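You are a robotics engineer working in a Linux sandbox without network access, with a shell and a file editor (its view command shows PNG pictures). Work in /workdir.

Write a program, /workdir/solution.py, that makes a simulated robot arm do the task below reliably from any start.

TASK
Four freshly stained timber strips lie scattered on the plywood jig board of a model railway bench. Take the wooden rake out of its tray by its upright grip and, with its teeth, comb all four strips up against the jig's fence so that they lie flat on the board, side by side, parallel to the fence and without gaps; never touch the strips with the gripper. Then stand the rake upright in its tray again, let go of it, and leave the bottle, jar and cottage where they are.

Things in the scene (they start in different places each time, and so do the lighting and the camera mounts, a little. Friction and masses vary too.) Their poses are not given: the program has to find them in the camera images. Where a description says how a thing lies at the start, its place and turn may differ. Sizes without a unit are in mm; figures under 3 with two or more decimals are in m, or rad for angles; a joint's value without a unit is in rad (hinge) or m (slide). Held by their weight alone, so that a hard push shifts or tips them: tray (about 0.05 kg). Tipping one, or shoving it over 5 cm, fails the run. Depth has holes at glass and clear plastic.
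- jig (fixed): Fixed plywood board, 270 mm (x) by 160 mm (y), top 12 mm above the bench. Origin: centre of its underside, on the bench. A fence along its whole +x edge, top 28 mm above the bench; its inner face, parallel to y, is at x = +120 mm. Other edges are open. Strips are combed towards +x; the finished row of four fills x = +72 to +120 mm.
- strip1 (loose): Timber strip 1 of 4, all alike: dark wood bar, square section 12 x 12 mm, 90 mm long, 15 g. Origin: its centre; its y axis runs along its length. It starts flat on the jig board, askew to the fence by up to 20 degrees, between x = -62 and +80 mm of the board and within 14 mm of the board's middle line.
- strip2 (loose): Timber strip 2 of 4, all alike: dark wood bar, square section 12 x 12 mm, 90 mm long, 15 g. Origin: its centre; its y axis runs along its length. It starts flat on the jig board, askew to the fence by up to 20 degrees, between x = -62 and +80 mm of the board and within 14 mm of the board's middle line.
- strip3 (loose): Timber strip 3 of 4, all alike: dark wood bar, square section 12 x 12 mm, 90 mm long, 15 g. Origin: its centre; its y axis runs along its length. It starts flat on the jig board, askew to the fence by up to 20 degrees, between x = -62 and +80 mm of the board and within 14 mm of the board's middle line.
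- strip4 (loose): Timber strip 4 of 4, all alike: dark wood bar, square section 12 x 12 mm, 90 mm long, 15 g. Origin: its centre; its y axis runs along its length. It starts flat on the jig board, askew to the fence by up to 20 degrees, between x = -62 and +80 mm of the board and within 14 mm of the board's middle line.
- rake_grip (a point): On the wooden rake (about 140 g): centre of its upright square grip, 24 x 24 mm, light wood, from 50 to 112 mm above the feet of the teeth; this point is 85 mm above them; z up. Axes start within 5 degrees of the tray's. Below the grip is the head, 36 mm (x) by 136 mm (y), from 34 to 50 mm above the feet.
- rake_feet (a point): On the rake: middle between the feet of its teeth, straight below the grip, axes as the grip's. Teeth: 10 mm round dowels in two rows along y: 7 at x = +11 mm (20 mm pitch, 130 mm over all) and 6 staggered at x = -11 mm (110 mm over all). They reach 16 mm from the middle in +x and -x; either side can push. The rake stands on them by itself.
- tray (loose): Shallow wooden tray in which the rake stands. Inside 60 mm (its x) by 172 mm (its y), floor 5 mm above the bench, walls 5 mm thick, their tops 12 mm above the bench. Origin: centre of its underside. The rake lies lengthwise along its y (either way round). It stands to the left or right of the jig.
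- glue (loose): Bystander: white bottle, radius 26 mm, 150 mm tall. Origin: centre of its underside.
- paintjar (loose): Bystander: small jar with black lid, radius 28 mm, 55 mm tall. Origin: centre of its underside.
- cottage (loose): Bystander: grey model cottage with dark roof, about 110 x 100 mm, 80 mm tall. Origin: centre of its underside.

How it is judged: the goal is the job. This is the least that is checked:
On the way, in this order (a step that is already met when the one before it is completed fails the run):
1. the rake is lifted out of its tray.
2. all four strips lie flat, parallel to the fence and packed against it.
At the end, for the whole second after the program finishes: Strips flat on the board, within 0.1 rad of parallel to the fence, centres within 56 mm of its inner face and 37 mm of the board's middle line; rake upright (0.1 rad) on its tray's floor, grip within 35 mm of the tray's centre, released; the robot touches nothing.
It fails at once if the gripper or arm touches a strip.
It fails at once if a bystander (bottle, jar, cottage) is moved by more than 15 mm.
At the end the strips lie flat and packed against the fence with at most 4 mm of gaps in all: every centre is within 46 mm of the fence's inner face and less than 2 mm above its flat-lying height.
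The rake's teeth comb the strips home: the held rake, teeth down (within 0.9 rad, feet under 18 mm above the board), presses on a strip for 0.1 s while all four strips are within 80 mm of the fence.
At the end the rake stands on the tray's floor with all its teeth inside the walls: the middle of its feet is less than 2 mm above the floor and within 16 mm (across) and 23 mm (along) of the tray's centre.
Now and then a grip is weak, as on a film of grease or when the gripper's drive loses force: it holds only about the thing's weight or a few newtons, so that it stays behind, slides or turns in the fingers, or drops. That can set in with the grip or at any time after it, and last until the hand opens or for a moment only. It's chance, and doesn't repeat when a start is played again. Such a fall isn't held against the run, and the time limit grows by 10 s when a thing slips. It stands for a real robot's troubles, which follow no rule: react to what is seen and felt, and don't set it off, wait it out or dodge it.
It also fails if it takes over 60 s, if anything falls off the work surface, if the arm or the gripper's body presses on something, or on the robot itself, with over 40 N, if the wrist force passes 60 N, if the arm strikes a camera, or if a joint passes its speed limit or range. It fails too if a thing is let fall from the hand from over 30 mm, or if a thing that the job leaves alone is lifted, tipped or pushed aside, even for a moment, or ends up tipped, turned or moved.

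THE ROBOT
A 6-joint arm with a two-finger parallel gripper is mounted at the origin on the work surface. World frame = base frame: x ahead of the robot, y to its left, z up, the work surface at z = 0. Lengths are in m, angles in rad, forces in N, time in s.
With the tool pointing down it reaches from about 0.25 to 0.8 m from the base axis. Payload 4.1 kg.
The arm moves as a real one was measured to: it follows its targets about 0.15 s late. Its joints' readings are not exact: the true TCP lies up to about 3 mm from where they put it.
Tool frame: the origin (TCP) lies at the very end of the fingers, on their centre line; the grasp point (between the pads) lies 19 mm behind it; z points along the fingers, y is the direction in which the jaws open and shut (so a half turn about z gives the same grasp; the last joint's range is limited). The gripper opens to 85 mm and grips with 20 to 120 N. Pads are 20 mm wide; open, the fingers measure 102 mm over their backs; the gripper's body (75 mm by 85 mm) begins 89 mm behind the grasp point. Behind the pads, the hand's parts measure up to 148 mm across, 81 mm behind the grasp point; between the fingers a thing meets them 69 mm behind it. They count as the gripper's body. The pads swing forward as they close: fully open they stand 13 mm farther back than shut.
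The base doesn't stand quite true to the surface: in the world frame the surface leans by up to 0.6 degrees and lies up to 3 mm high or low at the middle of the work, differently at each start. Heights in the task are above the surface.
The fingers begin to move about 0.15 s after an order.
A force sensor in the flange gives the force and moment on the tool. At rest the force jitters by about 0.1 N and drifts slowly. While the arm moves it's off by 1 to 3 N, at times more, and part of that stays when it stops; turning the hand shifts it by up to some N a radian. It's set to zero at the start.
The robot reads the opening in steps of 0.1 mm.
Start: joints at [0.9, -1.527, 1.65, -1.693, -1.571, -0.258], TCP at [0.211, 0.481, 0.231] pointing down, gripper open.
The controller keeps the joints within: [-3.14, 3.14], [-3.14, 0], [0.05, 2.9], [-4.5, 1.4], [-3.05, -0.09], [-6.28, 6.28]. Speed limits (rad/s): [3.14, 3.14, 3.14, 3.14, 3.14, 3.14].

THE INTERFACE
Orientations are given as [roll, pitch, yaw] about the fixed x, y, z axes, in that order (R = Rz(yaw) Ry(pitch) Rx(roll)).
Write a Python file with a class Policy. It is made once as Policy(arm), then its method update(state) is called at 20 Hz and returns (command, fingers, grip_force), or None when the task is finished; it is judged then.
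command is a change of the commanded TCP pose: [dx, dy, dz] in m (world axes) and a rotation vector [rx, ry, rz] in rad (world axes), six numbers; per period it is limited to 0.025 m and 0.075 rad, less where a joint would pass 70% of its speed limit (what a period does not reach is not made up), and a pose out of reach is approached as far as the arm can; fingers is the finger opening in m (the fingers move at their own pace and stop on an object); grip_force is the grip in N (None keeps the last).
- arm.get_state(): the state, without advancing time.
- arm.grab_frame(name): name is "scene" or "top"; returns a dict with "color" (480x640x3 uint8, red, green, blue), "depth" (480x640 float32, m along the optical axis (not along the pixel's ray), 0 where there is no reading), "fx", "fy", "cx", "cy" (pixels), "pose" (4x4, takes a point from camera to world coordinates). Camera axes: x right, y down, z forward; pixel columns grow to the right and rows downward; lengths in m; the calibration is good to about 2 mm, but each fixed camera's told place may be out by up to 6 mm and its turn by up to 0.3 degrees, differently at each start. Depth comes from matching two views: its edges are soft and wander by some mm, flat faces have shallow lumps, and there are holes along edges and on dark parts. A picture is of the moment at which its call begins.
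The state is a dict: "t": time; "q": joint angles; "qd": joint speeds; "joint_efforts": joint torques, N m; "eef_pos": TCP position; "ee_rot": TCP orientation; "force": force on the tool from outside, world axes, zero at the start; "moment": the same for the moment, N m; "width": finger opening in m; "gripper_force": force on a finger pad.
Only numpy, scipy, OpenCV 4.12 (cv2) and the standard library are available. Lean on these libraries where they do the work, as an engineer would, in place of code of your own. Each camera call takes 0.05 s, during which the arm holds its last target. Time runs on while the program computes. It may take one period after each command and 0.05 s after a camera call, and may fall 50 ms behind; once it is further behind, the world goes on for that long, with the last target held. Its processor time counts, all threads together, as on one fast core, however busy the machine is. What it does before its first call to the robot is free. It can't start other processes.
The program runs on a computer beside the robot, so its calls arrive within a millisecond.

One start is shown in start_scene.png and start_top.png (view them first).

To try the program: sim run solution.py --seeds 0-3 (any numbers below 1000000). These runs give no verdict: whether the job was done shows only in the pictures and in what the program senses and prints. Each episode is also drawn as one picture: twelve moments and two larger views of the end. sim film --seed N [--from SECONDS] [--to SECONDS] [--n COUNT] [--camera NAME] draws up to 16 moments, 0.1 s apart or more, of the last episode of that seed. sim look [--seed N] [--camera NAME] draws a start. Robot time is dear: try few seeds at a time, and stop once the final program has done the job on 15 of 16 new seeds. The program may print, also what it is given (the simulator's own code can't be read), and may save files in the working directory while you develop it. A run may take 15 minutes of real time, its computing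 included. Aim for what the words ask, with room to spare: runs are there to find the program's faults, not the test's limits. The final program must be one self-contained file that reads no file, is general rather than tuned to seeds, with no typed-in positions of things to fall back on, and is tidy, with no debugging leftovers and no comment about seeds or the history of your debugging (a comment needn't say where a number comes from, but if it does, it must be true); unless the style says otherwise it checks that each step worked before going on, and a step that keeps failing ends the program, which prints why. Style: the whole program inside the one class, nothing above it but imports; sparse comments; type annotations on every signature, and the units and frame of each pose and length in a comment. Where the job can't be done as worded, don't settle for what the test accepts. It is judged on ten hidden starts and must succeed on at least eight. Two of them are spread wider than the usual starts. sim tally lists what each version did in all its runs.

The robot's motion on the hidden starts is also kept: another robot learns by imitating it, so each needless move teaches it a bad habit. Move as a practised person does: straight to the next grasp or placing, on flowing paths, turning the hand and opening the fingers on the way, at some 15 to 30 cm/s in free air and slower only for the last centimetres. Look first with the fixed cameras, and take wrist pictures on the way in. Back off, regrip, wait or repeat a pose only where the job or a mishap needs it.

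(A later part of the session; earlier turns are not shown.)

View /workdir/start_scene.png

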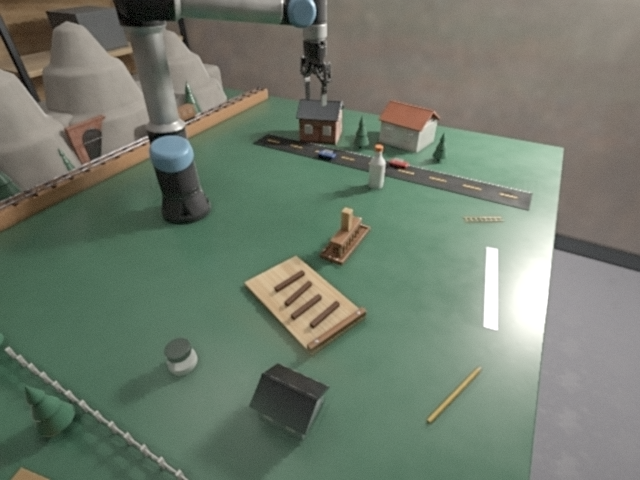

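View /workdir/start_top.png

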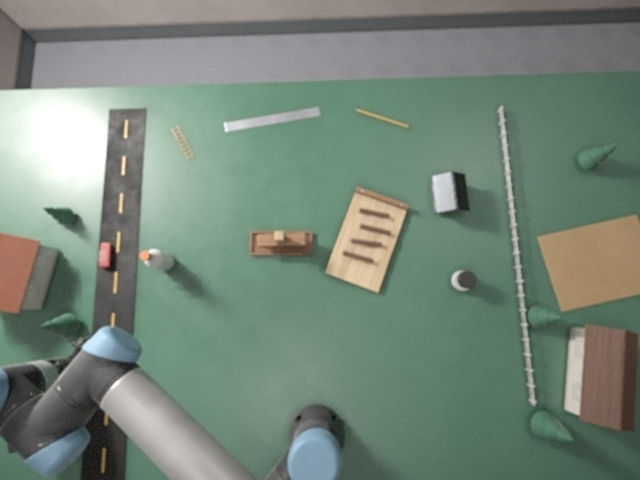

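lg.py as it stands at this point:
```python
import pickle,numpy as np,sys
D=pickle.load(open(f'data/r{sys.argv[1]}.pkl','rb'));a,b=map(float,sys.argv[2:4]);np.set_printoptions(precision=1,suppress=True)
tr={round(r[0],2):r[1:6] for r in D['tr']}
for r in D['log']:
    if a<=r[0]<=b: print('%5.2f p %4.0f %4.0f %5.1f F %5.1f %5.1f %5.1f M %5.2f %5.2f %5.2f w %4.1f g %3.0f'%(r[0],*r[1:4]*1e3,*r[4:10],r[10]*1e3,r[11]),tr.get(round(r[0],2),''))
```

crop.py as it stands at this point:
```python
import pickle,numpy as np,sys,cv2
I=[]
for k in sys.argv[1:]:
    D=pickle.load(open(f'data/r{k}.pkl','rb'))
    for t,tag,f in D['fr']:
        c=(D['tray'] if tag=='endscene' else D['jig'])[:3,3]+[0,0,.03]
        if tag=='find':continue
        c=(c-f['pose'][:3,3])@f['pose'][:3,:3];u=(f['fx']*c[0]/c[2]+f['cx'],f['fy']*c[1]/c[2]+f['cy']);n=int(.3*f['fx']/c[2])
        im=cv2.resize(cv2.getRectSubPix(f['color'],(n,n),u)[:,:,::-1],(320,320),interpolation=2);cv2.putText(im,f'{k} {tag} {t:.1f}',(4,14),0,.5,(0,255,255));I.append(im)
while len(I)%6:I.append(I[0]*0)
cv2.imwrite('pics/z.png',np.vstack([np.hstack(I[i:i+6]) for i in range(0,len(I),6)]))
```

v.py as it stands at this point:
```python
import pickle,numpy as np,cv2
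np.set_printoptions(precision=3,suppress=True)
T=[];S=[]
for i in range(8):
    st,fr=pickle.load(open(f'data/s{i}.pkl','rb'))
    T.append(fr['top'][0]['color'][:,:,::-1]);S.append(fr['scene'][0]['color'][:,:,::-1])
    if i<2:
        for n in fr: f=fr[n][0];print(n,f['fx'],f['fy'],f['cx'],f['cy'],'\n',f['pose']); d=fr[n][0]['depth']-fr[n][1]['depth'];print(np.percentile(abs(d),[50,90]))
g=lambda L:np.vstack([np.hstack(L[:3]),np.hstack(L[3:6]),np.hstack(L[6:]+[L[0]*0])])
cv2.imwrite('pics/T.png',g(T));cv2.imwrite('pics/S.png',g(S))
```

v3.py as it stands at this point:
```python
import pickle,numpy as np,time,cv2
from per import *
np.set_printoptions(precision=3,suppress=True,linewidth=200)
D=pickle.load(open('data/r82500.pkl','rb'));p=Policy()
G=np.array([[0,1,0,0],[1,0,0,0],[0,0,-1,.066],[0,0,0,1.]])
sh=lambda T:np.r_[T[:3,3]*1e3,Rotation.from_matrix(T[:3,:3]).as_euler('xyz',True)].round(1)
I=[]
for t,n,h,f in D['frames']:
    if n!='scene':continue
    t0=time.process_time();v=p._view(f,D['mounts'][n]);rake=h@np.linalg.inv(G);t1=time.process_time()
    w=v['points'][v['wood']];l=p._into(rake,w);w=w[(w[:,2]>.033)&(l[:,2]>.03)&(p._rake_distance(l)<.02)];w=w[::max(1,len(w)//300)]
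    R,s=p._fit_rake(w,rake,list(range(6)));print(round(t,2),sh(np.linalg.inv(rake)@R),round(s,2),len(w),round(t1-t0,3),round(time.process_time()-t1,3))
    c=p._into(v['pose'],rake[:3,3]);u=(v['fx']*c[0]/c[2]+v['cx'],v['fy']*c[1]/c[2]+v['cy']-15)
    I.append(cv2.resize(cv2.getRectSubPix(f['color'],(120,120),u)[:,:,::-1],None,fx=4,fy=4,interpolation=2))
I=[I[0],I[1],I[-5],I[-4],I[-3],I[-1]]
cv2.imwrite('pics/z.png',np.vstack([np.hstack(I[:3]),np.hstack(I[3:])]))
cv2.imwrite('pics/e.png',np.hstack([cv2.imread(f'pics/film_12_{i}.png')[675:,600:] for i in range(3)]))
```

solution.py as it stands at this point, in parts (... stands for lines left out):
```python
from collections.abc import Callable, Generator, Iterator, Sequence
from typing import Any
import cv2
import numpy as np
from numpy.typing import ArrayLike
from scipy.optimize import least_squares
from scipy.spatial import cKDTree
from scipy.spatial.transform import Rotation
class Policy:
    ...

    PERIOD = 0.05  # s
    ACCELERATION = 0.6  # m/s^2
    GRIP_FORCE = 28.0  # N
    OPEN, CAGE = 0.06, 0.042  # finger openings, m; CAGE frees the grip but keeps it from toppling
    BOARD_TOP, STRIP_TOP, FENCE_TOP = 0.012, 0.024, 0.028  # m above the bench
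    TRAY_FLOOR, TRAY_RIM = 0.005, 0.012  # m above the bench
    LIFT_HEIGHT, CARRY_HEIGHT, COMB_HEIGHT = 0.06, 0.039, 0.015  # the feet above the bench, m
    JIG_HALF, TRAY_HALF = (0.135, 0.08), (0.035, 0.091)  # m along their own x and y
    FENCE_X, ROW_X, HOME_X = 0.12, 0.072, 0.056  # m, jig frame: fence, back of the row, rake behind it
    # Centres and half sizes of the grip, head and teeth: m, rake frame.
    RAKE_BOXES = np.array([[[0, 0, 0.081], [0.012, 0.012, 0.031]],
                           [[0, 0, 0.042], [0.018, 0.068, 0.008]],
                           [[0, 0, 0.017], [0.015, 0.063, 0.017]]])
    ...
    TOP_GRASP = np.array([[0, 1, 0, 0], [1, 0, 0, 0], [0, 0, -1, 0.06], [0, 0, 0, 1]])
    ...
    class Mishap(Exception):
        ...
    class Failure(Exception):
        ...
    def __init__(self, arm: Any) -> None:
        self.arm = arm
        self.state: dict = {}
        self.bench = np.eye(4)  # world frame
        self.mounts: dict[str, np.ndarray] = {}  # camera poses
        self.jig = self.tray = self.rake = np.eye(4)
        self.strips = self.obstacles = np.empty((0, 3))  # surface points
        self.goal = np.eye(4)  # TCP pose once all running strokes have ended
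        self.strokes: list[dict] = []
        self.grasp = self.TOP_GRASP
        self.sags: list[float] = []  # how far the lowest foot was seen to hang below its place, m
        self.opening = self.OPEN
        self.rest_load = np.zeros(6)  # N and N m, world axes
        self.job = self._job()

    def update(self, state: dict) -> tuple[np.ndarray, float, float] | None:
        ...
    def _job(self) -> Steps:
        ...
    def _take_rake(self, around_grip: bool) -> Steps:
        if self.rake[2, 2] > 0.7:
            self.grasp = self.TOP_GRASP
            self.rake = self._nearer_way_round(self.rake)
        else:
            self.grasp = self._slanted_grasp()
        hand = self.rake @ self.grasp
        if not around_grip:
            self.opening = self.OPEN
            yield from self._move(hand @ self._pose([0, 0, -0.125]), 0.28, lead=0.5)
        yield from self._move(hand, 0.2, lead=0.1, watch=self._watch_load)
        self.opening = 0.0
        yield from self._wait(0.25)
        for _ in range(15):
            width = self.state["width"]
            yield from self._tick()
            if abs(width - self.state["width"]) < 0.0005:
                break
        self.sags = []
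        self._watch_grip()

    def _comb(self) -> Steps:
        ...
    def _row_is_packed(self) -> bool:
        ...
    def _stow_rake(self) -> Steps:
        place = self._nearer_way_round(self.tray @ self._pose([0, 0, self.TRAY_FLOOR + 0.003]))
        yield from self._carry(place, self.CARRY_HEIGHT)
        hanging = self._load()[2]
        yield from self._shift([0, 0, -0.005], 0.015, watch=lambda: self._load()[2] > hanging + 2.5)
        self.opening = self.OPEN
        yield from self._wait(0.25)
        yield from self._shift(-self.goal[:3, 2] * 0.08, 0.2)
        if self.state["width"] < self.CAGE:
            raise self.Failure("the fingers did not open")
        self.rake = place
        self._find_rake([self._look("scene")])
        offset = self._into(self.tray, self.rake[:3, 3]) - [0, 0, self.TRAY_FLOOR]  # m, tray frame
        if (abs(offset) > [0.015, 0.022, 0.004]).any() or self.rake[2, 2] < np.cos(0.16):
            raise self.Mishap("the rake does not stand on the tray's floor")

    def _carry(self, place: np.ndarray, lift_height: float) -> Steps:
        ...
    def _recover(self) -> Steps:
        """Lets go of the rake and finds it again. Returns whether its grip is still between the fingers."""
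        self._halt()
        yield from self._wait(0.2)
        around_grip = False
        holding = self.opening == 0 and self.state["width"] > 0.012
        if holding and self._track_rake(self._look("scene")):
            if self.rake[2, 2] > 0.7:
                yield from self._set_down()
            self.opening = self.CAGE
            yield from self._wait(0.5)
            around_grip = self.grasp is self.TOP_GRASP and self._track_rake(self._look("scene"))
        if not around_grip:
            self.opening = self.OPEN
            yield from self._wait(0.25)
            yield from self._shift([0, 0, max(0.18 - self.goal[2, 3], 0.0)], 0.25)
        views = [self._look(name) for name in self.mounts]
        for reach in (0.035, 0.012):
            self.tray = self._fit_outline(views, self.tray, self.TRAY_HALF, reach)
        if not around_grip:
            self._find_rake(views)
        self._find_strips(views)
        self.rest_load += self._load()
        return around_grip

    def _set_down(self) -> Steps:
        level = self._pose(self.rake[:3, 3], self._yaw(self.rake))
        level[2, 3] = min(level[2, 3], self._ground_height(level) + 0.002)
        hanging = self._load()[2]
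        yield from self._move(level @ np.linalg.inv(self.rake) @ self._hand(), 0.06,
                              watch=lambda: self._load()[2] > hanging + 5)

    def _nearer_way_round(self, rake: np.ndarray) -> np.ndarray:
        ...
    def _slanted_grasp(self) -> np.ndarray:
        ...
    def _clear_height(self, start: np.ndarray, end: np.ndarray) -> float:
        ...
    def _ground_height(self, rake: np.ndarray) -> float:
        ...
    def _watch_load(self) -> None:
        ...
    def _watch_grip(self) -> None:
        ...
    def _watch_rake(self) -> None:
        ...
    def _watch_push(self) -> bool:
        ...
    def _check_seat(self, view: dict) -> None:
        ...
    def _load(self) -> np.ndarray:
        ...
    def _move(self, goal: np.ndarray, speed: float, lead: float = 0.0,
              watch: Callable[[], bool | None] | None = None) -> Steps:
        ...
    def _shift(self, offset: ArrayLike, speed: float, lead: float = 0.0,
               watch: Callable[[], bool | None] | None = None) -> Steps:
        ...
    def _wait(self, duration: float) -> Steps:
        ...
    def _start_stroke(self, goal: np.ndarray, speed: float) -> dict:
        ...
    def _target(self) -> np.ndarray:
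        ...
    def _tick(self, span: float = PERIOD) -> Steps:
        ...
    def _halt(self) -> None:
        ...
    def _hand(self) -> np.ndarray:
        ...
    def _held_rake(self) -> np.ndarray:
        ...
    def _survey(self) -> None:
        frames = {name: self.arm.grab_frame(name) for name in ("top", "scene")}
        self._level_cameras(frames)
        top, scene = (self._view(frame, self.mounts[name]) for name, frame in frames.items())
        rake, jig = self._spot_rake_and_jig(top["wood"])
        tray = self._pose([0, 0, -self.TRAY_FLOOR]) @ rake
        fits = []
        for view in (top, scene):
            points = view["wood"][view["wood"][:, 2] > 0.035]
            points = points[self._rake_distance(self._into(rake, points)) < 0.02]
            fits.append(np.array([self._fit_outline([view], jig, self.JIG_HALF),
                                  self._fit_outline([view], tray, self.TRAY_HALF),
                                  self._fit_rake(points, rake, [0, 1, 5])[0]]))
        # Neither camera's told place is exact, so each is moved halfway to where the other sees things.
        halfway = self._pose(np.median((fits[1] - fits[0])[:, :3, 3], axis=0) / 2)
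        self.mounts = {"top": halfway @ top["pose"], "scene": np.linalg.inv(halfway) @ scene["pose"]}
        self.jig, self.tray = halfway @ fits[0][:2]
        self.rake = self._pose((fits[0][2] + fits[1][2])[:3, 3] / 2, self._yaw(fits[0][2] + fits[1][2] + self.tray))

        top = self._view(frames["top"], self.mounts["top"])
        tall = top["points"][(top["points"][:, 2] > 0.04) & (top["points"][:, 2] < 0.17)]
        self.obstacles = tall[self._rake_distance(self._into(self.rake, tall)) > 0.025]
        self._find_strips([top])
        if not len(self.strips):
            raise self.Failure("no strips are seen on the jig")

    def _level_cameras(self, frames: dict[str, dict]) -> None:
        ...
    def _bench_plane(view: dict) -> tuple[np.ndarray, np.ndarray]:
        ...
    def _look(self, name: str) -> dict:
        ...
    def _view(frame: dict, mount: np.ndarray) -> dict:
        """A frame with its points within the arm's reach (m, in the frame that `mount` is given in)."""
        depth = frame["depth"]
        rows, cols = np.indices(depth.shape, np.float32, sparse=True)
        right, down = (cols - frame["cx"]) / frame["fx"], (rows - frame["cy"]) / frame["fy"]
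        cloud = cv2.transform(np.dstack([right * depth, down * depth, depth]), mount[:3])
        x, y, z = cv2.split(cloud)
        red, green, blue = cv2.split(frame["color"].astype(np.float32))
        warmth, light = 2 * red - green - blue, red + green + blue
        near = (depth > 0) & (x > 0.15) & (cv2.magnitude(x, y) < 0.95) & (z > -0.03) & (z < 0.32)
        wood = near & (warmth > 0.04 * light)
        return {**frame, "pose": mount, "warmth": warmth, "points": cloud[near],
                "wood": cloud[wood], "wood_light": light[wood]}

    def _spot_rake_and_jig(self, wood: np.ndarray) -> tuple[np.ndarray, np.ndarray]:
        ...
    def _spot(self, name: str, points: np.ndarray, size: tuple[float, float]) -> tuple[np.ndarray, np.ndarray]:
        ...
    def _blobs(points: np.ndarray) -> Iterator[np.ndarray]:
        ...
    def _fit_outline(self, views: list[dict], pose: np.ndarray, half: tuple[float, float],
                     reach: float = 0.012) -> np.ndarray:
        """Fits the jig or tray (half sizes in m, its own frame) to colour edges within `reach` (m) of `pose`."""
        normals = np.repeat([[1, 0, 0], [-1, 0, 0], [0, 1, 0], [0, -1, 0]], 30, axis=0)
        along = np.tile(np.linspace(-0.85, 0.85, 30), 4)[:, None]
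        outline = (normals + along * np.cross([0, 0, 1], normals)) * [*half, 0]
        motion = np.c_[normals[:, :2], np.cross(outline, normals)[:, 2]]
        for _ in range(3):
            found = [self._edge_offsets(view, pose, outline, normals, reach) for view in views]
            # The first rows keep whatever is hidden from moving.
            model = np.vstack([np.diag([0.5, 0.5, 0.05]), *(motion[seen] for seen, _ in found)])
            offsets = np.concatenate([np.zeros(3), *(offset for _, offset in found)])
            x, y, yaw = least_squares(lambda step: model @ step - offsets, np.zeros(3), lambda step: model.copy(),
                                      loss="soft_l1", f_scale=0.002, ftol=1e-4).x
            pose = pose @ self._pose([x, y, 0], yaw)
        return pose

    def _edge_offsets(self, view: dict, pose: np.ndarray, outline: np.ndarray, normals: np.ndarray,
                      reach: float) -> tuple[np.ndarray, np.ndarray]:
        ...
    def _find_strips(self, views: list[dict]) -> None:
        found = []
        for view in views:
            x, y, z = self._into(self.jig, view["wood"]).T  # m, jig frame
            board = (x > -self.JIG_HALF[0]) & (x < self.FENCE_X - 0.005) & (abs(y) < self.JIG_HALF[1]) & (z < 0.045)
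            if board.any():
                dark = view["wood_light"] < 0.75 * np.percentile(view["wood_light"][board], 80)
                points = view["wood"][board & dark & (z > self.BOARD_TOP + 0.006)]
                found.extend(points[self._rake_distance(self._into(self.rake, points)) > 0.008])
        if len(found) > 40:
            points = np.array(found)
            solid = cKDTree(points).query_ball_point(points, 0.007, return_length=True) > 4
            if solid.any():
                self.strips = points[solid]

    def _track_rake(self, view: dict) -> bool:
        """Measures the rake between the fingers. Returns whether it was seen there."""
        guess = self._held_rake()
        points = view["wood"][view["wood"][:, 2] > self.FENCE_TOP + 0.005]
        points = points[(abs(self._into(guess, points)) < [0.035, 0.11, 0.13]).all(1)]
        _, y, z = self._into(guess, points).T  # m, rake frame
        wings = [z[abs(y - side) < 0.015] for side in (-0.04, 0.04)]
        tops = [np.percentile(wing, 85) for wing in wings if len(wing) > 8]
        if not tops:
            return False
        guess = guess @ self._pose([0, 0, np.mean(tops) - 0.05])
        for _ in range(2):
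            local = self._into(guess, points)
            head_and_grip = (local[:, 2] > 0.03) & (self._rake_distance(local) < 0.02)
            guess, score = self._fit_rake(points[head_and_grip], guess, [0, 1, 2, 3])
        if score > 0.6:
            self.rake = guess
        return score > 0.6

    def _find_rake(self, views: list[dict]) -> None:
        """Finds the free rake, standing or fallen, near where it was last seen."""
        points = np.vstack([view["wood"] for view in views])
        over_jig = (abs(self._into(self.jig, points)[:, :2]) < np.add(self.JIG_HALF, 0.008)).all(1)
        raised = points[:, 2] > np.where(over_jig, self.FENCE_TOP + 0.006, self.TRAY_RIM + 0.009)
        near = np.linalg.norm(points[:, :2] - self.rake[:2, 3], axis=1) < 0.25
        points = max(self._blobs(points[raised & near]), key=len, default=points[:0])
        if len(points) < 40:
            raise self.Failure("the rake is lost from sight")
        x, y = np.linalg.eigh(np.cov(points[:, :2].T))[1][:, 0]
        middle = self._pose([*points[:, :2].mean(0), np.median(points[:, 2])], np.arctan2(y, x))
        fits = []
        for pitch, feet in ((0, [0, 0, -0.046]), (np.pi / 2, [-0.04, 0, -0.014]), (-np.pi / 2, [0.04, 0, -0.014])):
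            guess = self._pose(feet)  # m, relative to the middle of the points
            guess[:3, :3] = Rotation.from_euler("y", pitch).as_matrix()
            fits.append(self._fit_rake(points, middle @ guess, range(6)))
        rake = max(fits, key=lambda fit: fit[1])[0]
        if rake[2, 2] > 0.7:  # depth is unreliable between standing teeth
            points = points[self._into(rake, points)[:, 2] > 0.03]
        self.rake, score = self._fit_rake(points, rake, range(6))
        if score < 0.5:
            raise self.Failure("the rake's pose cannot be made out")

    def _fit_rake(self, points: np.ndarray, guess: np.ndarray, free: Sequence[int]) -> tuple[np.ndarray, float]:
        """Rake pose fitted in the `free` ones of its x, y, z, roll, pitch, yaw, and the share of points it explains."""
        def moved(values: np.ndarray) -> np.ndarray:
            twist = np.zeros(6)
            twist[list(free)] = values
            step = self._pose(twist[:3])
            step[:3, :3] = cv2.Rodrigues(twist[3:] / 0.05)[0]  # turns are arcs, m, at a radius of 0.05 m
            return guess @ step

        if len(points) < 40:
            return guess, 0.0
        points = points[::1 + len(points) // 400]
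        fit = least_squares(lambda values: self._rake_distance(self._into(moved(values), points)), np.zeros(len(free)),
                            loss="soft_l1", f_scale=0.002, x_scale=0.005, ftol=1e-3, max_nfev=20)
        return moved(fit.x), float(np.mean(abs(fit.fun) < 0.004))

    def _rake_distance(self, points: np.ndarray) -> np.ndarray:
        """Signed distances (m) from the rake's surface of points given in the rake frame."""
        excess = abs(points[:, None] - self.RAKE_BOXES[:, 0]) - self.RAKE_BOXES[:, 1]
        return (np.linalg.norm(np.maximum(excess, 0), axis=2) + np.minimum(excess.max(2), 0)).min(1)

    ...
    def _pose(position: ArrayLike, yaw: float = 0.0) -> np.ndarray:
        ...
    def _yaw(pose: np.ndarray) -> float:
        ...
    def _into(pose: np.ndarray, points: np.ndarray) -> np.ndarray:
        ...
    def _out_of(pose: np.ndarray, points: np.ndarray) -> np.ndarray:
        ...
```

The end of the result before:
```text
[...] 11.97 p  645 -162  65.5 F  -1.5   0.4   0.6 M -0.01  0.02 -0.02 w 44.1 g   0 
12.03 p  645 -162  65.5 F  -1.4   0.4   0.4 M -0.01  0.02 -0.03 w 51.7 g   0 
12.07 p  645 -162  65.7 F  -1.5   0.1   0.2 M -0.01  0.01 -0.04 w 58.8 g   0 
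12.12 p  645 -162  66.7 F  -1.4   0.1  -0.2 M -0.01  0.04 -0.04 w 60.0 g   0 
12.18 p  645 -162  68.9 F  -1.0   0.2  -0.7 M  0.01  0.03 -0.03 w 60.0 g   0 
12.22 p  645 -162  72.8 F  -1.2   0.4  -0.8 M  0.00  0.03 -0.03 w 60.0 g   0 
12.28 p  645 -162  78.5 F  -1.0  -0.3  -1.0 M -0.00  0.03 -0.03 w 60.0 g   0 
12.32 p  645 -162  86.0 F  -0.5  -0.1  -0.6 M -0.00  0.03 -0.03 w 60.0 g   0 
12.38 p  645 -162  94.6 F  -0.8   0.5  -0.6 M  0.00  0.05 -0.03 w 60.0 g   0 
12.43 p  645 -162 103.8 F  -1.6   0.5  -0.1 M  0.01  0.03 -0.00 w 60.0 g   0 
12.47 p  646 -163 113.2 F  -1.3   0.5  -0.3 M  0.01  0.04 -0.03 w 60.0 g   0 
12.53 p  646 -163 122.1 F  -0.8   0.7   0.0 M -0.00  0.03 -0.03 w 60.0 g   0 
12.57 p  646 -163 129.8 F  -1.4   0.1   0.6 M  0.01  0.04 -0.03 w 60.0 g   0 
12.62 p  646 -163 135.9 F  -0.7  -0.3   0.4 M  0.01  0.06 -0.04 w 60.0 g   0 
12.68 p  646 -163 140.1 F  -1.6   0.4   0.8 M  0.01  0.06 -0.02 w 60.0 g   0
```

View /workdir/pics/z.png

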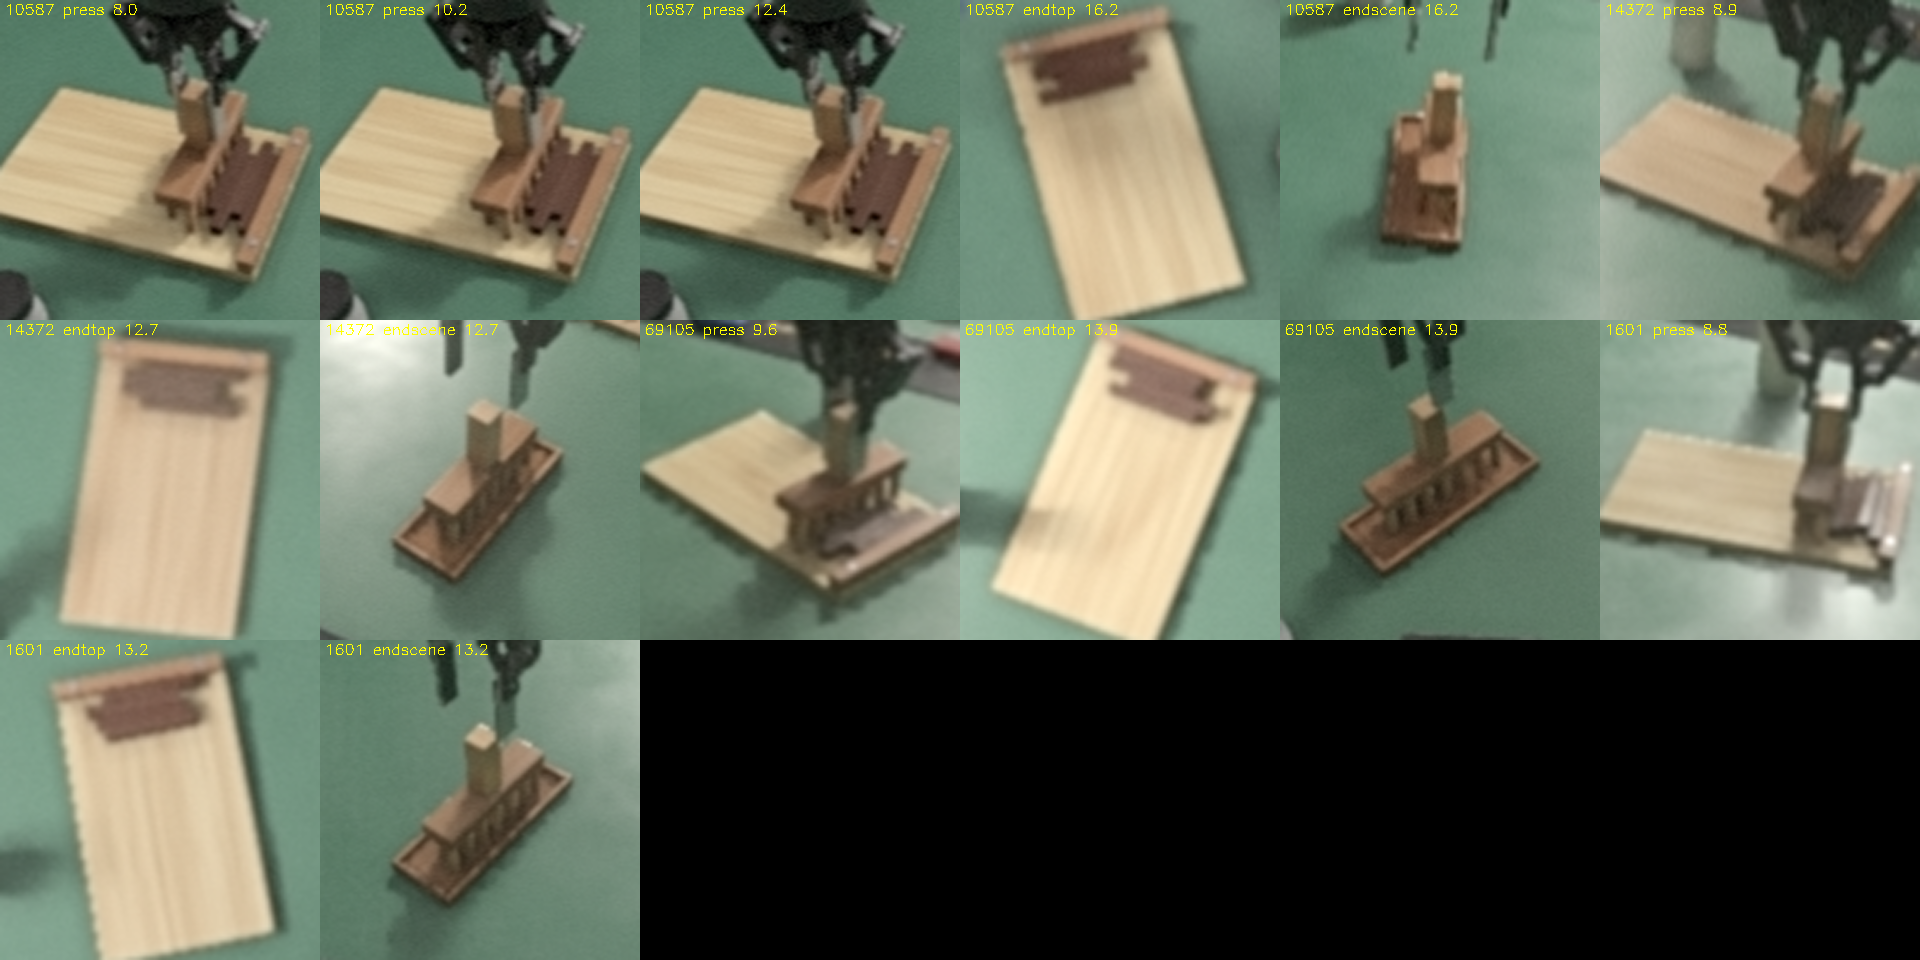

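```bash
cd /workdir; python3 lg.py 10587 14 16.3; cat > t.py <<'E'
import pickle
exec(open('dev.py').read())
for k in (10587,41130,14372,1601,69105,58940):
    D=pickle.load(open(f'data/r{k}.pkl','rb'));p=Base(None);print(k,sh(D['jig']),sh(D['tray']))
    for t,tag,f in D['fr'][-2:]:
        v=p._view(f,D['mounts'][tag[3:]]);print(' ',tag,'mount shift',(v['pose']-f['pose'])[:3,3]*1e3,[sh(np.linalg.inv(D[n])@p._fit_outline([v],D[n],h))[[0,1,5]] for n,h in(('jig',p.JIG_HALF),('tray',p.TRAY_HALF))])
    L=D['log'];i=np.argmax(L[:,11]>20);j=np.argmax((L[:,6]>5));print('  grasp z',L[i+1,3]*1e3,'contact z',L[j,3]*1e3,L[j,0],L[-1,0])
E
python3 t.py
```

```text
14.05 p  588  -37  99.6 F  -0.4   1.7  -1.4 M  0.03  0.01 -0.01 w 23.2 g  30 [ 1.  -3.2  1.3 -0.9  0.7]
14.15 p  596  -17  99.6 F  -0.7   1.6  -1.3 M  0.02  0.01 -0.02 w 23.2 g  30 [ 1.  -4.7  3.6  0.1  1.4]
14.25 p  604    4  99.5 F  -1.4   1.6  -1.8 M  0.02  0.01 -0.03 w 23.2 g  30 [ 1.  -4.   2.8  0.3  0.4]
14.35 p  612   24  99.4 F  -0.3   1.7  -1.8 M  0.03  0.01 -0.02 w 23.2 g  30 [ 1.  -5.   4.   1.4  1.3]
14.45 p  620   45  99.4 F  -0.6   1.4  -1.0 M  0.04  0.01 -0.01 w 23.2 g  30 [ 1.  -5.   1.6 15.4  0.6]
14.55 p  628   65  99.3 F   0.7   2.6  -1.4 M  0.08 -0.02 -0.02 w 23.2 g  30 [ 1.  -3.6  0.1 -0.4 -0.8]
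14.65 p  636   83  99.2 F  -0.0   2.3  -1.1 M  0.18 -0.07 -0.01 w 23.2 g  30 [ 1.  -3.9  1.4 -0.3 -0.3]
14.75 p  641   97  98.0 F  -0.2   2.1  -1.1 M  0.18 -0.04 -0.02 w 23.2 g  30 [ 1.  -4.3 -3.5 18.1 -5. ]
14.85 p  643  103  92.4 F  -0.1   1.9  -0.5 M  0.09  0.01 -0.02 w 23.2 g  30 
14.90 p  644  105  87.8 F   0.3   2.0   0.6 M  0.04 -0.07 -0.01 w 23.2 g  30 
14.95 p  644  105  81.8 F   0.2   1.9  -1.6 M  0.02 -0.04 -0.02 w 23.2 g  30 
15.00 p  644  106  76.2 F   0.4   2.7  -1.7 M -0.00 -0.02 -0.02 w 23.2 g  30 
15.05 p  644  106  71.8 F  -0.1   2.5  -2.0 M -0.01  0.00 -0.02 w 23.2 g  30 
15.10 p  644  106  68.9 F  -0.2   2.5  -2.2 M -0.02 -0.01 -0.01 w 23.2 g  30 
15.15 p  644  106  67.0 F   0.3   1.8  -1.2 M -0.02  0.01 -0.01 w 23.2 g  30 
15.20 p  644  106  65.7 F  -0.6   1.9  -0.8 M -0.03  0.01 -0.02 w 23.2 g  30 
15.25 p  644  106  65.4 F  -3.2   1.5  16.1 M -0.02  1.18 -0.02 w 23.2 g  31 
15.30 p  645  106  65.3 F  -5.0   1.2  20.8 M -0.01  1.73 -0.03 w 23.2 g  32 
15.35 p  645  106  65.3 F  -7.4   1.3  22.7 M  0.01  2.41 -0.03 w 23.2 g  32 
15.40 p  645  106  65.3 F  -7.2   1.3  23.3 M  0.02  2.37 -0.03 w 23.2 g  32 
15.45 p  645  106  64.3 F  -0.4   2.0  -0.9 M -0.01  0.04 -0.03 w 29.2 g   0 
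15.50 p  644  106  63.5 F  -0.4   1.5  -0.2 M -0.02 -0.00 -0.02 w 36.7 g   0 
15.55 p  644  106  63.3 F  -0.3   1.6   0.1 M -0.02 -0.01 -0.01 w 44.1 g   0 
15.60 p  644  106  63.3 F  -0.1   1.7   0.1 M -0.02 -0.01 -0.02 w 51.6 g   0 
15.65 p  644  106  63.5 F  -0.4   1.5   0.2 M -0.01 -0.02 -0.01 w 58.8 g   0 
15.70 p  644  106  64.5 F  -0.5   1.5  -0.8 M -0.02 -0.02 -0.01 w 60.0 g   0 
15.75 p  644  106  66.7 F  -0.5   1.8  -0.8 M -0.01  0.00 -0.02 w 60.0 g   0 
15.80 p  644  106  70.6 F  -0.6   1.4  -1.2 M -0.01 -0.01 -0.02 w 60.0 g   0 
15.85 p  644  106  76.4 F  -0.6   1.8  -0.9 M -0.01 -0.01 -0.02 w 60.0 g   0 
15.90 p  644  106  83.8 F  -0.2   0.8  -1.5 M  0.01 -0.02 -0.01 w 60.0 g   0 
15.95 p  644  106  92.4 F  -0.5   1.9  -0.8 M -0.00 -0.01 -0.02 w 60.0 g   0 
16.00 p  645  106 101.6 F  -0.7   2.2  -0.5 M -0.00 -0.02 -0.02 w 60.0 g   0 
16.05 p  645  106 111.0 F  -0.8   1.7   0.3 M  0.00 -0.01 -0.02 w 60.0 g   0 
16.10 p  645  106 119.9 F  -0.1   3.1  -0.3 M  0.00 -0.01 -0.02 w 60.0 g   0 
16.15 p  645  106 127.6 F  -0.4   1.8   0.0 M  0.01 -0.01 -0.01 w 60.0 g   0 
16.20 p  645  106 133.7 F  -0.7   1.7   0.3 M -0.00 -0.01 -0.02 w 60.0 g   0 
16.25 p  645  106 137.9 F  -0.1   2.0   0.3 M -0.01 -0.01 -0.03 w 60.0 g   0 
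10587 [ 469.1 -238.1    0.     0.     0.    12.6] [643.9 105.9   0.    0.    0.   19.7]
  endtop mount shift [-6.  -0.7 -3.6] [array([ 0. ,  0.2, -0. ]), array([-1.6,  2.7,  1.4])]
  endscene mount shift [-3.4 -2.5  2. ] [array([ 0. , -0.7,  0.1]), array([-12.2,   2. ,  -0.1])]
  grasp z 65.44254155344323 contact z 65.40364048877392 15.25 16.25
41130 [ 605.  -200.9    0.     0.     0.   -10.1] [567.5 187.1   0.    0.    0.  159.2]
  endtop mount shift [-3.6 12.4  3.3] [array([0.2, 0.1, 0. ]), array([-0.,  0., -0.])]
  endscene mount shift [0.1 2.8 9.4] [array([-0.3,  1. ,  0.5]), array([-1.2, -2.1,  0.5])]
  grasp z 64.10037258157031 contact z 64.0378304437481 10.7667 11.7667
14372 [599.7 221.7   0.    0.    0.   -5.6] [ 644.7 -162.5    0.     0.     0.   172.1]
  endtop mount shift [-6.7  0.6 -5.2] [array([ 0.1, -0.3,  0.1]), array([ 0.2, -1.9, -1.3])]
  endscene mount shift [-4.6 -1.2 -0.1] [array([-3.3,  0.3,  0.3]), array([-0.9,  0.1,  0.2])]
  grasp z 67.67182979524668 contact z 67.56638116719928 11.675 12.675
1601 [548.  212.1   0.    0.    0.   13.2] [ 562.3 -225.6    0.     0.     0.   173.7]
  endtop mount shift [-2.6 -1.7 -0.8] [array([ 0.,  0., -0.]), array([-3. , -0.7,  1.3])]
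  endscene mount shift [-0.7 -3.8  2.6] [array([-1.7,  3. ,  0.4]), array([-1.9, -3.4,  0.4])]
  grasp z 63.13231574459563 contact z 63.02031994203512 12.15 13.15
69105 [464.2 262.7   0.    0.    0.  -19.4] [ 471.4 -234.     0.     0.     0.   164.7]
  endtop mount shift [-11.2   0.7  -1.9] [array([ 0. ,  0.1, -0. ]), array([-2.3, -0.7,  0.5])]
  endscene mount shift [-4.5 -3.  -0.9] [array([-4.4,  1.5,  0.3]), array([-0.8,  1.2,  1. ])]
  grasp z 67.76174231034425 contact z 67.61869196381612 12.8583 13.8583
58940 [ 562.2 -236.3    0.     0.     0.   -12.4] [613.   95.2   0.    0.    0.   14.7]
  endtop mount shift [ 7.4 11.8  5.2] [array([-0.2,  0.1,  0. ]), array([ 0.,  0., -0.])]
  endscene mount shift [1.7 3.9 3.4] [array([-3.3,  1.5, -0.3]), array([ 2.7,  2.6, -0.4])]
  grasp z 65.97193635081838 contact z 65.93077567103626 10.6 11.55
```

```bash
cd /workdir; cat > ed.py <<'E'
def edit(*pairs):
    s=open('solution.py').read()
    for a,b in pairs:
        assert s.count(a)==1,(s.count(a),a)
        s=s.replace(a,b)
    open('solution.py','w').write(s)
    open('dev.py','w').write(s+open('harness.txt').read())
E
python3 - <<'E'
from ed import edit
edit(('''        tray = self._pose([0, 0, -self.TRAY_FLOOR]) @ rake
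        fits = []
        for view in (top, scene):
            points = view["wood"][view["wood"][:, 2] > 0.035]
            points = points[self._rake_distance(self._into(rake, points)) < 0.02]
            fits.append(np.array([self._fit_outline([view], jig, self.JIG_HALF),
                                  self._fit_outline([view], tray, self.TRAY_HALF),
                                  self._fit_rake(points, rake, [0, 1, 5])[0]]))
''','''        fits = []
        for view in (top, scene):
            seen, _ = self._fit_standing_rake(view["wood"], rake, [0, 1, 5])
            tray = self._pose([*seen[:2, 3], 0], self._yaw(seen))
            fits.append(np.array([self._fit_outline([view], jig, self.JIG_HALF),
                                  self._fit_outline([view], tray, self.TRAY_HALF), seen]))
'''),
('''        for reach in (0.035, 0.012):
            self.tray = self._fit_outline(views, self.tray, self.TRAY_HALF, reach)
''','''        self.tray = self._fit_outline(views, self.tray, self.TRAY_HALF, 0.04)
'''),
('''reach: float = 0.012) -> np.ndarray:
        """Fits the jig or tray (half sizes in m, its own frame) to colour edges within `reach`''','''search: float = 0.028) -> np.ndarray:
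        """Fits the jig or tray (half sizes in m, its own frame) to colour edges within `search`'''),
('''        for _ in range(3):
            found''','''        for reach in (search, 0.018, 0.012, 0.012):
            found'''),
('''self.TRAY_FLOOR + 0.003]))''','''self.TRAY_FLOOR + 0.001]))'''),
('''        hanging = self._load()[2]
        yield from self._shift([0, 0, -0.005], 0.015, watch=lambda: self._load()[2] > hanging + 2.5)
''','''        yield from self._wait(0.2)
'''),
('0.06, 0.039, 0.015 ','0.06, 0.039, 0.0155 '),
('''        wood = near & (warmth > 0.04 * light)
''','''        glare = (warmth > -0.01 * light) & (light > 450) & (z > 0.018)
        wood = near & ((warmth > 0.04 * light) | glare)
'''),
('''                points = view["wood"][board & dark & (z > self.BOARD_TOP + 0.006)]''',
'''                points = view["wood"][board & (z > self.BOARD_TOP + np.where(dark, 0.006, 0.01))]'''),
('(x < self.FENCE_X - 0.005)','(x < self.FENCE_X - 0.009)'),
('''        _, y, z = self._into(guess, points).T  # m, rake frame
        wings = [z[abs(y - side) < 0.015] for side in (-0.04, 0.04)]
        tops = [np.percentile(wing, 85) for wing in wings if len(wing) > 8]
        if not tops:
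            return False
        guess = guess @ self._pose([0, 0, np.mean(tops) - 0.05])
        for _ in range(2):
            local = self._into(guess, points)
            head_and_grip = (local[:, 2] > 0.03) & (self._rake_distance(local) < 0.02)
            guess, score = self._fit_rake(points[head_and_grip], guess, [0, 1, 2, 3])
        if score > 0.6:
            self.rake = guess
''','''        sample = self._into(guess, points[::1 + len(points) // 300])  # m, rake frame
        slide = min(np.arange(0, 0.06, 0.005),
                    key=lambda drop: np.minimum(abs(self._rake_distance(sample + [0, 0, drop])), 0.006).sum())
        rake, score = self._fit_standing_rake(points, guess @ self._pose([0, 0, -slide]), [0, 1, 2, 3])
        if score > 0.6:
            self.rake = rake
'''),
('''        rake = max(fits, key=lambda fit: fit[1])[0]
        if rake[2, 2] > 0.7:  # depth is unreliable between standing teeth
            points = points[self._into(rake, points)[:, 2] > 0.03]
        self.rake, score = self._fit_rake(points, rake, range(6))
''','''        self.rake, score = max(fits, key=lambda fit: fit[1])
        if self.rake[2, 2] > 0.7:
            self.rake, score = self._fit_standing_rake(wood, self.rake, range(6))
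'''),
('''        points = np.vstack([view["wood"] for view in views])
        over_jig = (abs(self._into(self.jig, points)[:, :2]) < np.add(self.JIG_HALF, 0.008)).all(1)
        raised = points[:, 2] > np.where(over_jig, self.FENCE_TOP + 0.006, self.TRAY_RIM + 0.009)
        near = np.linalg.norm(points[:, :2] - self.rake[:2, 3], axis=1) < 0.25
        points = max(self._blobs(points[raised & near]), key=len, default=points[:0])
''','''        wood = np.vstack([view["wood"] for view in views])
        over_jig = (abs(self._into(self.jig, wood)[:, :2]) < np.add(self.JIG_HALF, 0.008)).all(1)
        raised = wood[:, 2] > np.where(over_jig, self.FENCE_TOP + 0.006, self.TRAY_RIM + 0.009)
        wood = wood[raised & (np.linalg.norm(wood[:, :2] - self.rake[:2, 3], axis=1) < 0.25)]
        wood = wood[cKDTree(self.obstacles[:, :2]).query(wood[:, :2], distance_upper_bound=0.02)[0] > 0.015]
        points = max(self._blobs(wood), key=len, default=wood[:0])
'''),
('''        fits = []
        for pitch''','''        fits = [self._fit_rake(points, self.rake, range(6))]
        for pitch'''),
('''    def _fit_rake(self''','''    def _fit_standing_rake(self, points: np.ndarray, guess: np.ndarray,
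                           free: Sequence[int]) -> tuple[np.ndarray, float]:
        """As _fit_rake, but on the head and grip alone: depth is unreliable between standing teeth."""
        for reach in (0.025, 0.012):
            local = self._into(guess, points)
            chosen = (local[:, 2] > 0.03) & (self._rake_distance(local) < reach)
            guess, score = self._fit_rake(points[chosen], guess, free)
        return guess, score

    def _fit_rake(self'''))
E
cat > t.py <<'E'
import pickle,time
exec(open('dev.py').read())
for k in (10587,41130,14372,1601,69105,58940):
    D=pickle.load(open(f'data/r{k}.pkl','rb'));p=Base(None);p.jig=D['jig'];p.tray=D['tray']
    for t,tag,f in D['fr']:
        if tag in('find','endscene'):
            v=p._view(f,D['mounts']['scene']);p.rake=p.tray@p._pose([0,0,.005]);t=time.process_time();p._find_rake([v]);print(k,sh(np.linalg.inv(p.tray)@p.rake),round(time.process_time()-t,3))
class A:
    def grab_frame(s,n):return fr[n][j]
for i in range(8):
    st,fr=pickle.load(open(f'data/s{i}.pkl','rb'))
    for j in range(2):
        p=Policy(A());p._survey();print('    rake',sh(p.rake))
D=pickle.load(open('data/r82500.pkl','rb'));p=Base(None)
for t,n,h,f in D['frames'][::4]:
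    if n!='scene':continue
    v=p._view(f,D['mounts'][n]);o=[]
    for dz,roll in((0,0),(.02,0),(.045,0),(0,.3),(.02,-.5)):
        R=np.eye(4);R[:3,:3]=Rotation.from_euler('y',roll).as_matrix()
        p._hand=lambda:p._pose([0,0,dz-.006])@h@R;ok=p._track_rake(v);o.append(f"{int(ok)}{sh(p.TOP_GRASP@np.linalg.inv(p._pose([0,0,-.006])@h)@p.rake)[1:4]}")
    print(*o)
E
OMP_NUM_THREADS=1 python3 t.py
```

```text
10587 [-3.6  3.7  6.2  1.7  1.1  0.1] 0.053
10587 [-3.4  1.5  4.4  0.1  1.6 -2.2] 0.05
41130 [-2.6 -2.4  4.2  0.3  0.6 -1.7] 0.048
41130 [-2.4 -2.8  4.4 -0.9  1.8 -1.1] 0.061
14372 [ 1.3  0.2  5.1  0.2 -1.7 -0.2] 0.062
14372 [ 1.2  2.   5.4  1.6 -2.3 -1.4] 0.056
1601 [-5.3 -2.2  4.9  0.   0.7  0.7] 0.064
1601 [-6.  -0.8  4.4  0.6  0.7  1.1] 0.058
69105 [ 4.   1.1  5.7  0.5 -1.1 -1.6] 0.05
69105 [2.8 1.1 5.2 1.  0.2 0.4] 0.057
58940 [ -1.1  -1.7   6.2   0.4   1.3 176.7] 0.053
58940 [-0.7 -2.2  4.9 -0.5  0.   2.5] 0.04
jig [460.4 223.2 -22.2] tray [ 661.7 -190.5   10.3] strips [-73.2 -53.1  18. ] [91.3 52.  29.9] 487
    rake [ 660.6 -184.4    5.     0.     0.    11.8]
jig [460.  223.2 -22.2] tray [ 661.3 -190.6   10.2] strips [-72.2 -51.6  18. ] [89.2 51.8 29.5] 480
    rake [ 660.1 -185.2    5.     0.     0.    12.2]
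jig [ 614.5 -114.3   20.6] tray [550.8 262.6 176.4] strips [-81.2 -53.2  18.1] [82.2 50.6 28.7] 424
    rake [553.2 261.6   5.    0.    0.  173.5]
jig [ 615.4 -114.4   20.6] tray [551.6 262.6 176.5] strips [-80.4 -49.3  18. ] [80.2 48.9 29.1] 356
    rake [553.2 262.8   5.    0.    0.  174.2]
jig [528.6 243.2 -18.7] tray [ 518.7 -131.7  159.4] strips [-71.2 -49.4  18. ] [85.2 54.5 29.3] 417
    rake [ 523.  -134.7    5.     0.     0.   157.9]
jig [528.5 244.6 -18.7] tray [ 518.7 -130.4  159.4] strips [-71.  -48.7  18. ] [83.8 52.4 28. ] 391
    rake [ 523.2 -136.9    5.     0.     0.   156.5]
jig [ 501.5 -171.     3.8] tray [615.9  43.1 164.4] strips [-72.6 -50.3  18. ] [82.6 48.2 28.5] 433
    rake [617.2  39.2   5.    0.    0.  161. ]
jig [ 501.4 -171.4    3.8] tray [615.7  42.6 164.4] strips [-75.3 -47.2  18. ] [82.5 48.3 30.1] 395
    rake [617.9  40.6   5.    0.    0.  160.1]
jig [464.2 262.9 -19.4] tray [ 471.1 -233.7  164.8] strips [-66.3 -54.1  18. ] [83.6 50.7 28.1] 365
    rake [ 472.  -235.8    5.     0.     0.   164.4]
jig [464.3 262.5 -19.4] tray [ 471.  -234.1  164.7] strips [-68.1 -56.5  18. ] [83.  49.1 27.9] 335
    rake [ 472.3 -235.4    5.     0.     0.   164.4]
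jig [ 605.  -200.2  -10.1] tray [567.1 188.1 158.8] strips [-76.9 -41.5  18. ] [84.6 56.6 28.9] 480
    rake [572.4 180.5   5.    0.    0.  161. ]
jig [ 605.3 -200.3  -10.1] tray [567.3 188.  158.7] strips [-77.8 -39.6  18. ] [84.3 53.9 30.7] 467
    rake [571.9 181.8   5.    0.    0.  160.8]
jig [599.8 222.2  -5.6] tray [ 644.7 -161.4  172.3] strips [-75.9 -54.3  18. ] [91.1 44.5 28.6] 340
    rake [ 644.9 -171.1    5.     0.     0.   170.1]
jig [599.  221.4  -5.6] tray [ 644.  -162.2  172.3] strips [-75.9 -55.7  18. ] [87.4 51.7 30.8] 347
    rake [ 645.8 -169.2    5.     0.     0.   170.7]
jig [ 562.3 -235.   -12.4] tray [613.2  96.5  14.6] strips [-84.1 -50.9  18. ] [89.1 47.5 30.6] 466
    rake [613.8  93.7   5.    0.    0.   15.3]
jig [ 562.  -235.   -12.4] tray [612.9  96.5  14.7] strips [-83.6 -47.9  18. ] [88.8 48.  29.1] 435
    rake [614.6  93.5   5.    0.    0.   16. ]
1[-1.  -0.3 -0.7] 1[-1.  -0.3 -0.7] 1[-1.  -0.3 -0.7] 1[9.3 7.3 7.3] 1[-1.1 -0.1 -0.5]
1[1.8 0.7 1.1] 1[1.8 0.7 1.1] 1[1.8 0.7 1.1] 1[9.8 6.7 7.5] 1[-14.6  11.   -9.1]
1[2.8 0.6 1.4] 1[2.8 0.6 1.3] 1[2.8 0.6 1.3] 1[2.8 0.6 1.4] 1[2.8 0.4 1.1]
1[1.9 0.3 1.4] 1[1.7 0.2 1.3] 1[1.7 0.2 1.3] 1[11.7  8.4 10.1] 1[-0.9 16.5 -0.3]
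1[1.8 1.3 1.2] 1[2.1 1.4 1.2] 1[2.1 1.4 1.2] 1[12.   9.7  9.7] 1[2.2 1.4 1.4]
1[-0.6  0.9  0. ] 1[-0.8  1.  -0.2] 1[-0.8  1.  -0.2] 1[8.7 8.5 7.8] 1[-0.7 17.1 -0. ]
1[1.7 1.  1.3] 1[1.7 1.  1.3] 1[1.7 1.  1.3] 1[2.4 1.  1.7] 1[ 0.1 16.4  0.4]
```

```bash
cd /workdir; python3 - <<'E'
from ed import edit
edit(('''        sample = self._into(guess, points[::1 + len(points) // 300])  # m, rake frame
        slide = min(np.arange(0, 0.06, 0.005),
                    key=lambda drop: np.minimum(abs(self._rake_distance(sample + [0, 0, drop])), 0.006).sum())
        rake, score = self._fit_standing_rake(points, guess @ self._pose([0, 0, -slide]), [0, 1, 2, 3])
''','''        sample = self._into(guess, points[::1 + len(points) // 200])  # m, rake frame
        trials = (sample - self.slips[:, None, :3, 3]) @ self.slips[:, :3, :3]
        misfit = np.minimum(abs(self._rake_distance(trials)), 0.006).sum(1)
        rake, score = self._fit_standing_rake(points, guess @ self.slips[misfit.argmin()], [0, 1, 2, 3])
'''),
('''        excess = abs(points[:, None] - self.RAKE_BOXES[:, 0]) - self.RAKE_BOXES[:, 1]
        return (np.linalg.norm(np.maximum(excess, 0), axis=2) + np.minimum(excess.max(2), 0)).min(1)
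''','''        distances = []
        for centre, half in self.RAKE_BOXES:
            excess = np.moveaxis(abs(points - centre) - half, -1, 0).copy()
            distances.append(np.linalg.norm(np.maximum(excess, 0), axis=0) + np.minimum(excess.max(0), 0))
        return np.min(distances, axis=0)
'''),
('''        self.opening = self.OPEN
        self.rest_load''','''        self.slips = self._possible_slips()
        self.opening = self.OPEN
        self.rest_load'''),
('''    def _track_rake(self''','''    def _possible_slips(self) -> np.ndarray:
        """Poses (m, rake frame) that the rake can take by turning and sliding between the pads."""
        slips = []
        for roll in np.linspace(-0.6, 0.6, 9):
            turned = self._pose([0, 0, 0.08])
            turned[:3, :3] = Rotation.from_euler("x", roll).as_matrix()
            slips += [turned @ self._pose([0, 0, -0.08 - slide]) for slide in np.linspace(0, 0.054, 10)]
        return np.array(slips)

    def _track_rake(self'''))
E
OMP_NUM_THREADS=1 python3 t.py | tail -7
cat > inj.txt <<'E'

H=Policy
class Policy(H):
    def update(s,st):
        if s.tg is None and st['gripper_force']>20: s.tg=st['t'];s.live=True;print('inject at',s.tg+WHEN)
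        if s.tg is not None and s.opening>0: s.live=False
        s.on=s.tg is not None and s.live and st['t']>=s.tg+WHEN
        if s.on and st['t']<s.tg+WHEN+DUR+.5 and st['width']>.02 and W<.03: st={**st,'width':.0233,'gripper_force':28.}
        return super().update(st)
    def inject(s,st,r):
        if r and s.on and s.opening==0 and st['t']<s.tg+WHEN+DUR: return r[0],W,r[2]
        return r
E
cat > inj.sh <<'E'
(cat dev.py inj.txt; echo "WHEN,DUR,W=$2,$3,$4")>inj.py; sim run inj.py --seeds $1
E
sim run dev.py --seeds 9; sh inj.sh 10 0.1 9 .0255;  sh inj.sh 11 1.5 9 .0255; sh inj.sh 7 5.6 9 .0255
```

```text
1[-1.  -0.3 -0.7] 1[-2.7 15.3 -1.3] 1[-2.7 15.3 -1.3] 1[-1.  -0.3 -0.7] 1[-15.   10.4  -9.7]
1[1.8 0.7 1.1] 1[2.1 0.8 1.3] 1[1.9 0.8 1.2] 1[1.9 0.8 1.2] 1[2.1 0.8 1.3]
1[2.8 0.6 1.4] 1[2.7 0.4 0.9] 1[2.7 0.4 0.9] 1[2.7 0.5 1.3] 1[-9.9  9.7 -7.5]
1[1.9 0.3 1.4] 1[1.6 0.3 1.3] 1[2.1 0.4 1.5] 1[1.8 0.3 1.4] 1[1.5 0.1 1.2]
1[1.8 1.3 1.2] 1[2.1 1.5 1.2] 1[2.  1.5 1.2] 1[1.8 1.3 1.2] 1[-11.5  11.3  -7.8]
1[-0.6  0.9  0. ] 1[-0.2  1.4  0.3] 1[-0.1  1.5  0.4] 1[-0.2  1.4  0.2] 1[-0.6  0.9  0. ]
1[1.7 1.  1.3] 1[1.7 1.1 1.3] 1[1.5 0.9 1. ] 1[1.8 0.7 1.3] 1[-10.2  11.   -6.9]
seed 9: ran (13.35 s, 0.05 s of it while the program computed)
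  peaks (forces smoothed over 0.04 s; joint_speed as a share of its limit): {'wrist_N': 13.16, 'joint_speed': 0.3}
  printed:
    jig [ 462.3 -238.6   12.6] tray [636.3 104.9  19.3] strips [-78.4 -48.7  18. ] [96.4 60.  29.5] 486
    press t 8.3 cam [57.7  8.8 15.6] kin [55.3  5.8 14.9] 484 out 0.008 0.000 y [-55.   56.7]
    rake in tray [ 1.6  2.1  5.5  1.2  3.8 -0.3]
    Done: the strips are packed and the rake is in its tray.
    key 37244 tracked 52 / 52 min [ 0.7 -2.7 -1.7 -1.7] max [4.3 3.4 3.  2.6] maxsag 2.4 step 0.0220 0.019 Fz 2.0
seed 9 drawn, picture: /workdir/pics/film_19_9.png
1 run
seed 10: ran (14.6 s, 0.05 s of it while the program computed)
  peaks (forces smoothed over 0.04 s; joint_speed as a share of its limit): {'wrist_N': 12.95, 'joint_speed': 0.31}
  printed:
    jig [614.5  47.1 -16.3] tray [ 536.9 -167.8   15.2] strips [-69.2 -52.9  18. ] [83.4 52.6 30.1] 421
    inject at 4.1499999999999995
    4.5 s: the rake slipped in the fingers.
      recovered t 5.5 True rake [ 539.5 -169.8    4.8    0.    -0.    14.4] tray moved [ 0.4  0.5 -0.2]
    press t 10.1 cam [57.8 -0.6 16. ] kin [53.2 -2.5 14.5] 292 out 0.000 0.000 y [-57.6  47.8]
    rake in tray [  3.5   0.1   5.1  -0.1   1.9 179.8]
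    Done: the strips are packed and the rake is in its tray.
    key 15995 tracked 44 / 44 min [  2.6  -0.1 -42.5  -0.7] max [6.6 5.7 1.7 2.4] maxsag 43.1 step 0.0220 0.052 Fz 7.6
seed 10 drawn, picture: /workdir/pics/film_20_10.png
1 run
seed 11: stopped at 11.32 s: the force at the wrist passed 60 N (11.32 s, 0.05 s of it while the program computed)
  peaks (forces smoothed over 0.04 s; joint_speed as a share of its limit): {'wrist_N': 61.77, 'joint_speed': 0.24}
  printed:
    jig [439.4 280.2 -21.5] tray [ 570.  -163.4  163.2] strips [-71.6 -55.9  18. ] [86.5 54.1 30.1] 410
    inject at 5.6
    6.0 s: the rake slipped in the fingers.
      recovered t 8.0 True rake [456.8  38.7  15.1  -0.5  -0.  -17.6] tray moved [-0.7  0.8  0. ]
seed 11 drawn, picture: /workdir/pics/film_21_11.png
1 run
seed 7: ran (16.45 s, 0.05 s of it while the program computed)
  peaks (forces smoothed over 0.04 s; joint_speed as a share of its limit): {'wrist_N': 12.75, 'joint_speed': 0.29}
  printed:
    jig [ 562.4 -235.   -12.4] tray [613.2  96.5  14.6] strips [-84.1 -50.9  18. ] [89.1 47.5 30.6] 466
    inject at 9.0
    press t 7.9 cam [56.3 -3.1 14.5] kin [57.  -1.7 14.6] 568 out 0.007 0.005 y [-59.8  50. ]
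    9.3 s: the rake slipped in the fingers.
    rake in tray [ -47.6 -179.9   -0.4   -1.     1.1  164.8]
      recovered t 10.6 False rake [613.4 -88.6  -0.4  -1.    1.1 179.6] tray moved [0.6 0.9 0.1]
    rake in tray [-2.2  0.5  6.1  0.7  0.3 -1.8]
    Done: the strips are packed and the rake is in its tray.
    key 73798 tracked 55 / 56 min [ -2.4 -14.7 -29.3  -7.6] max [1.4 2.6 3.3 2.5] maxsag 37.3 step 0.0220 0.031 Fz 3.2
seed 7 drawn, picture: /workdir/pics/film_22_7.png
1 run
```

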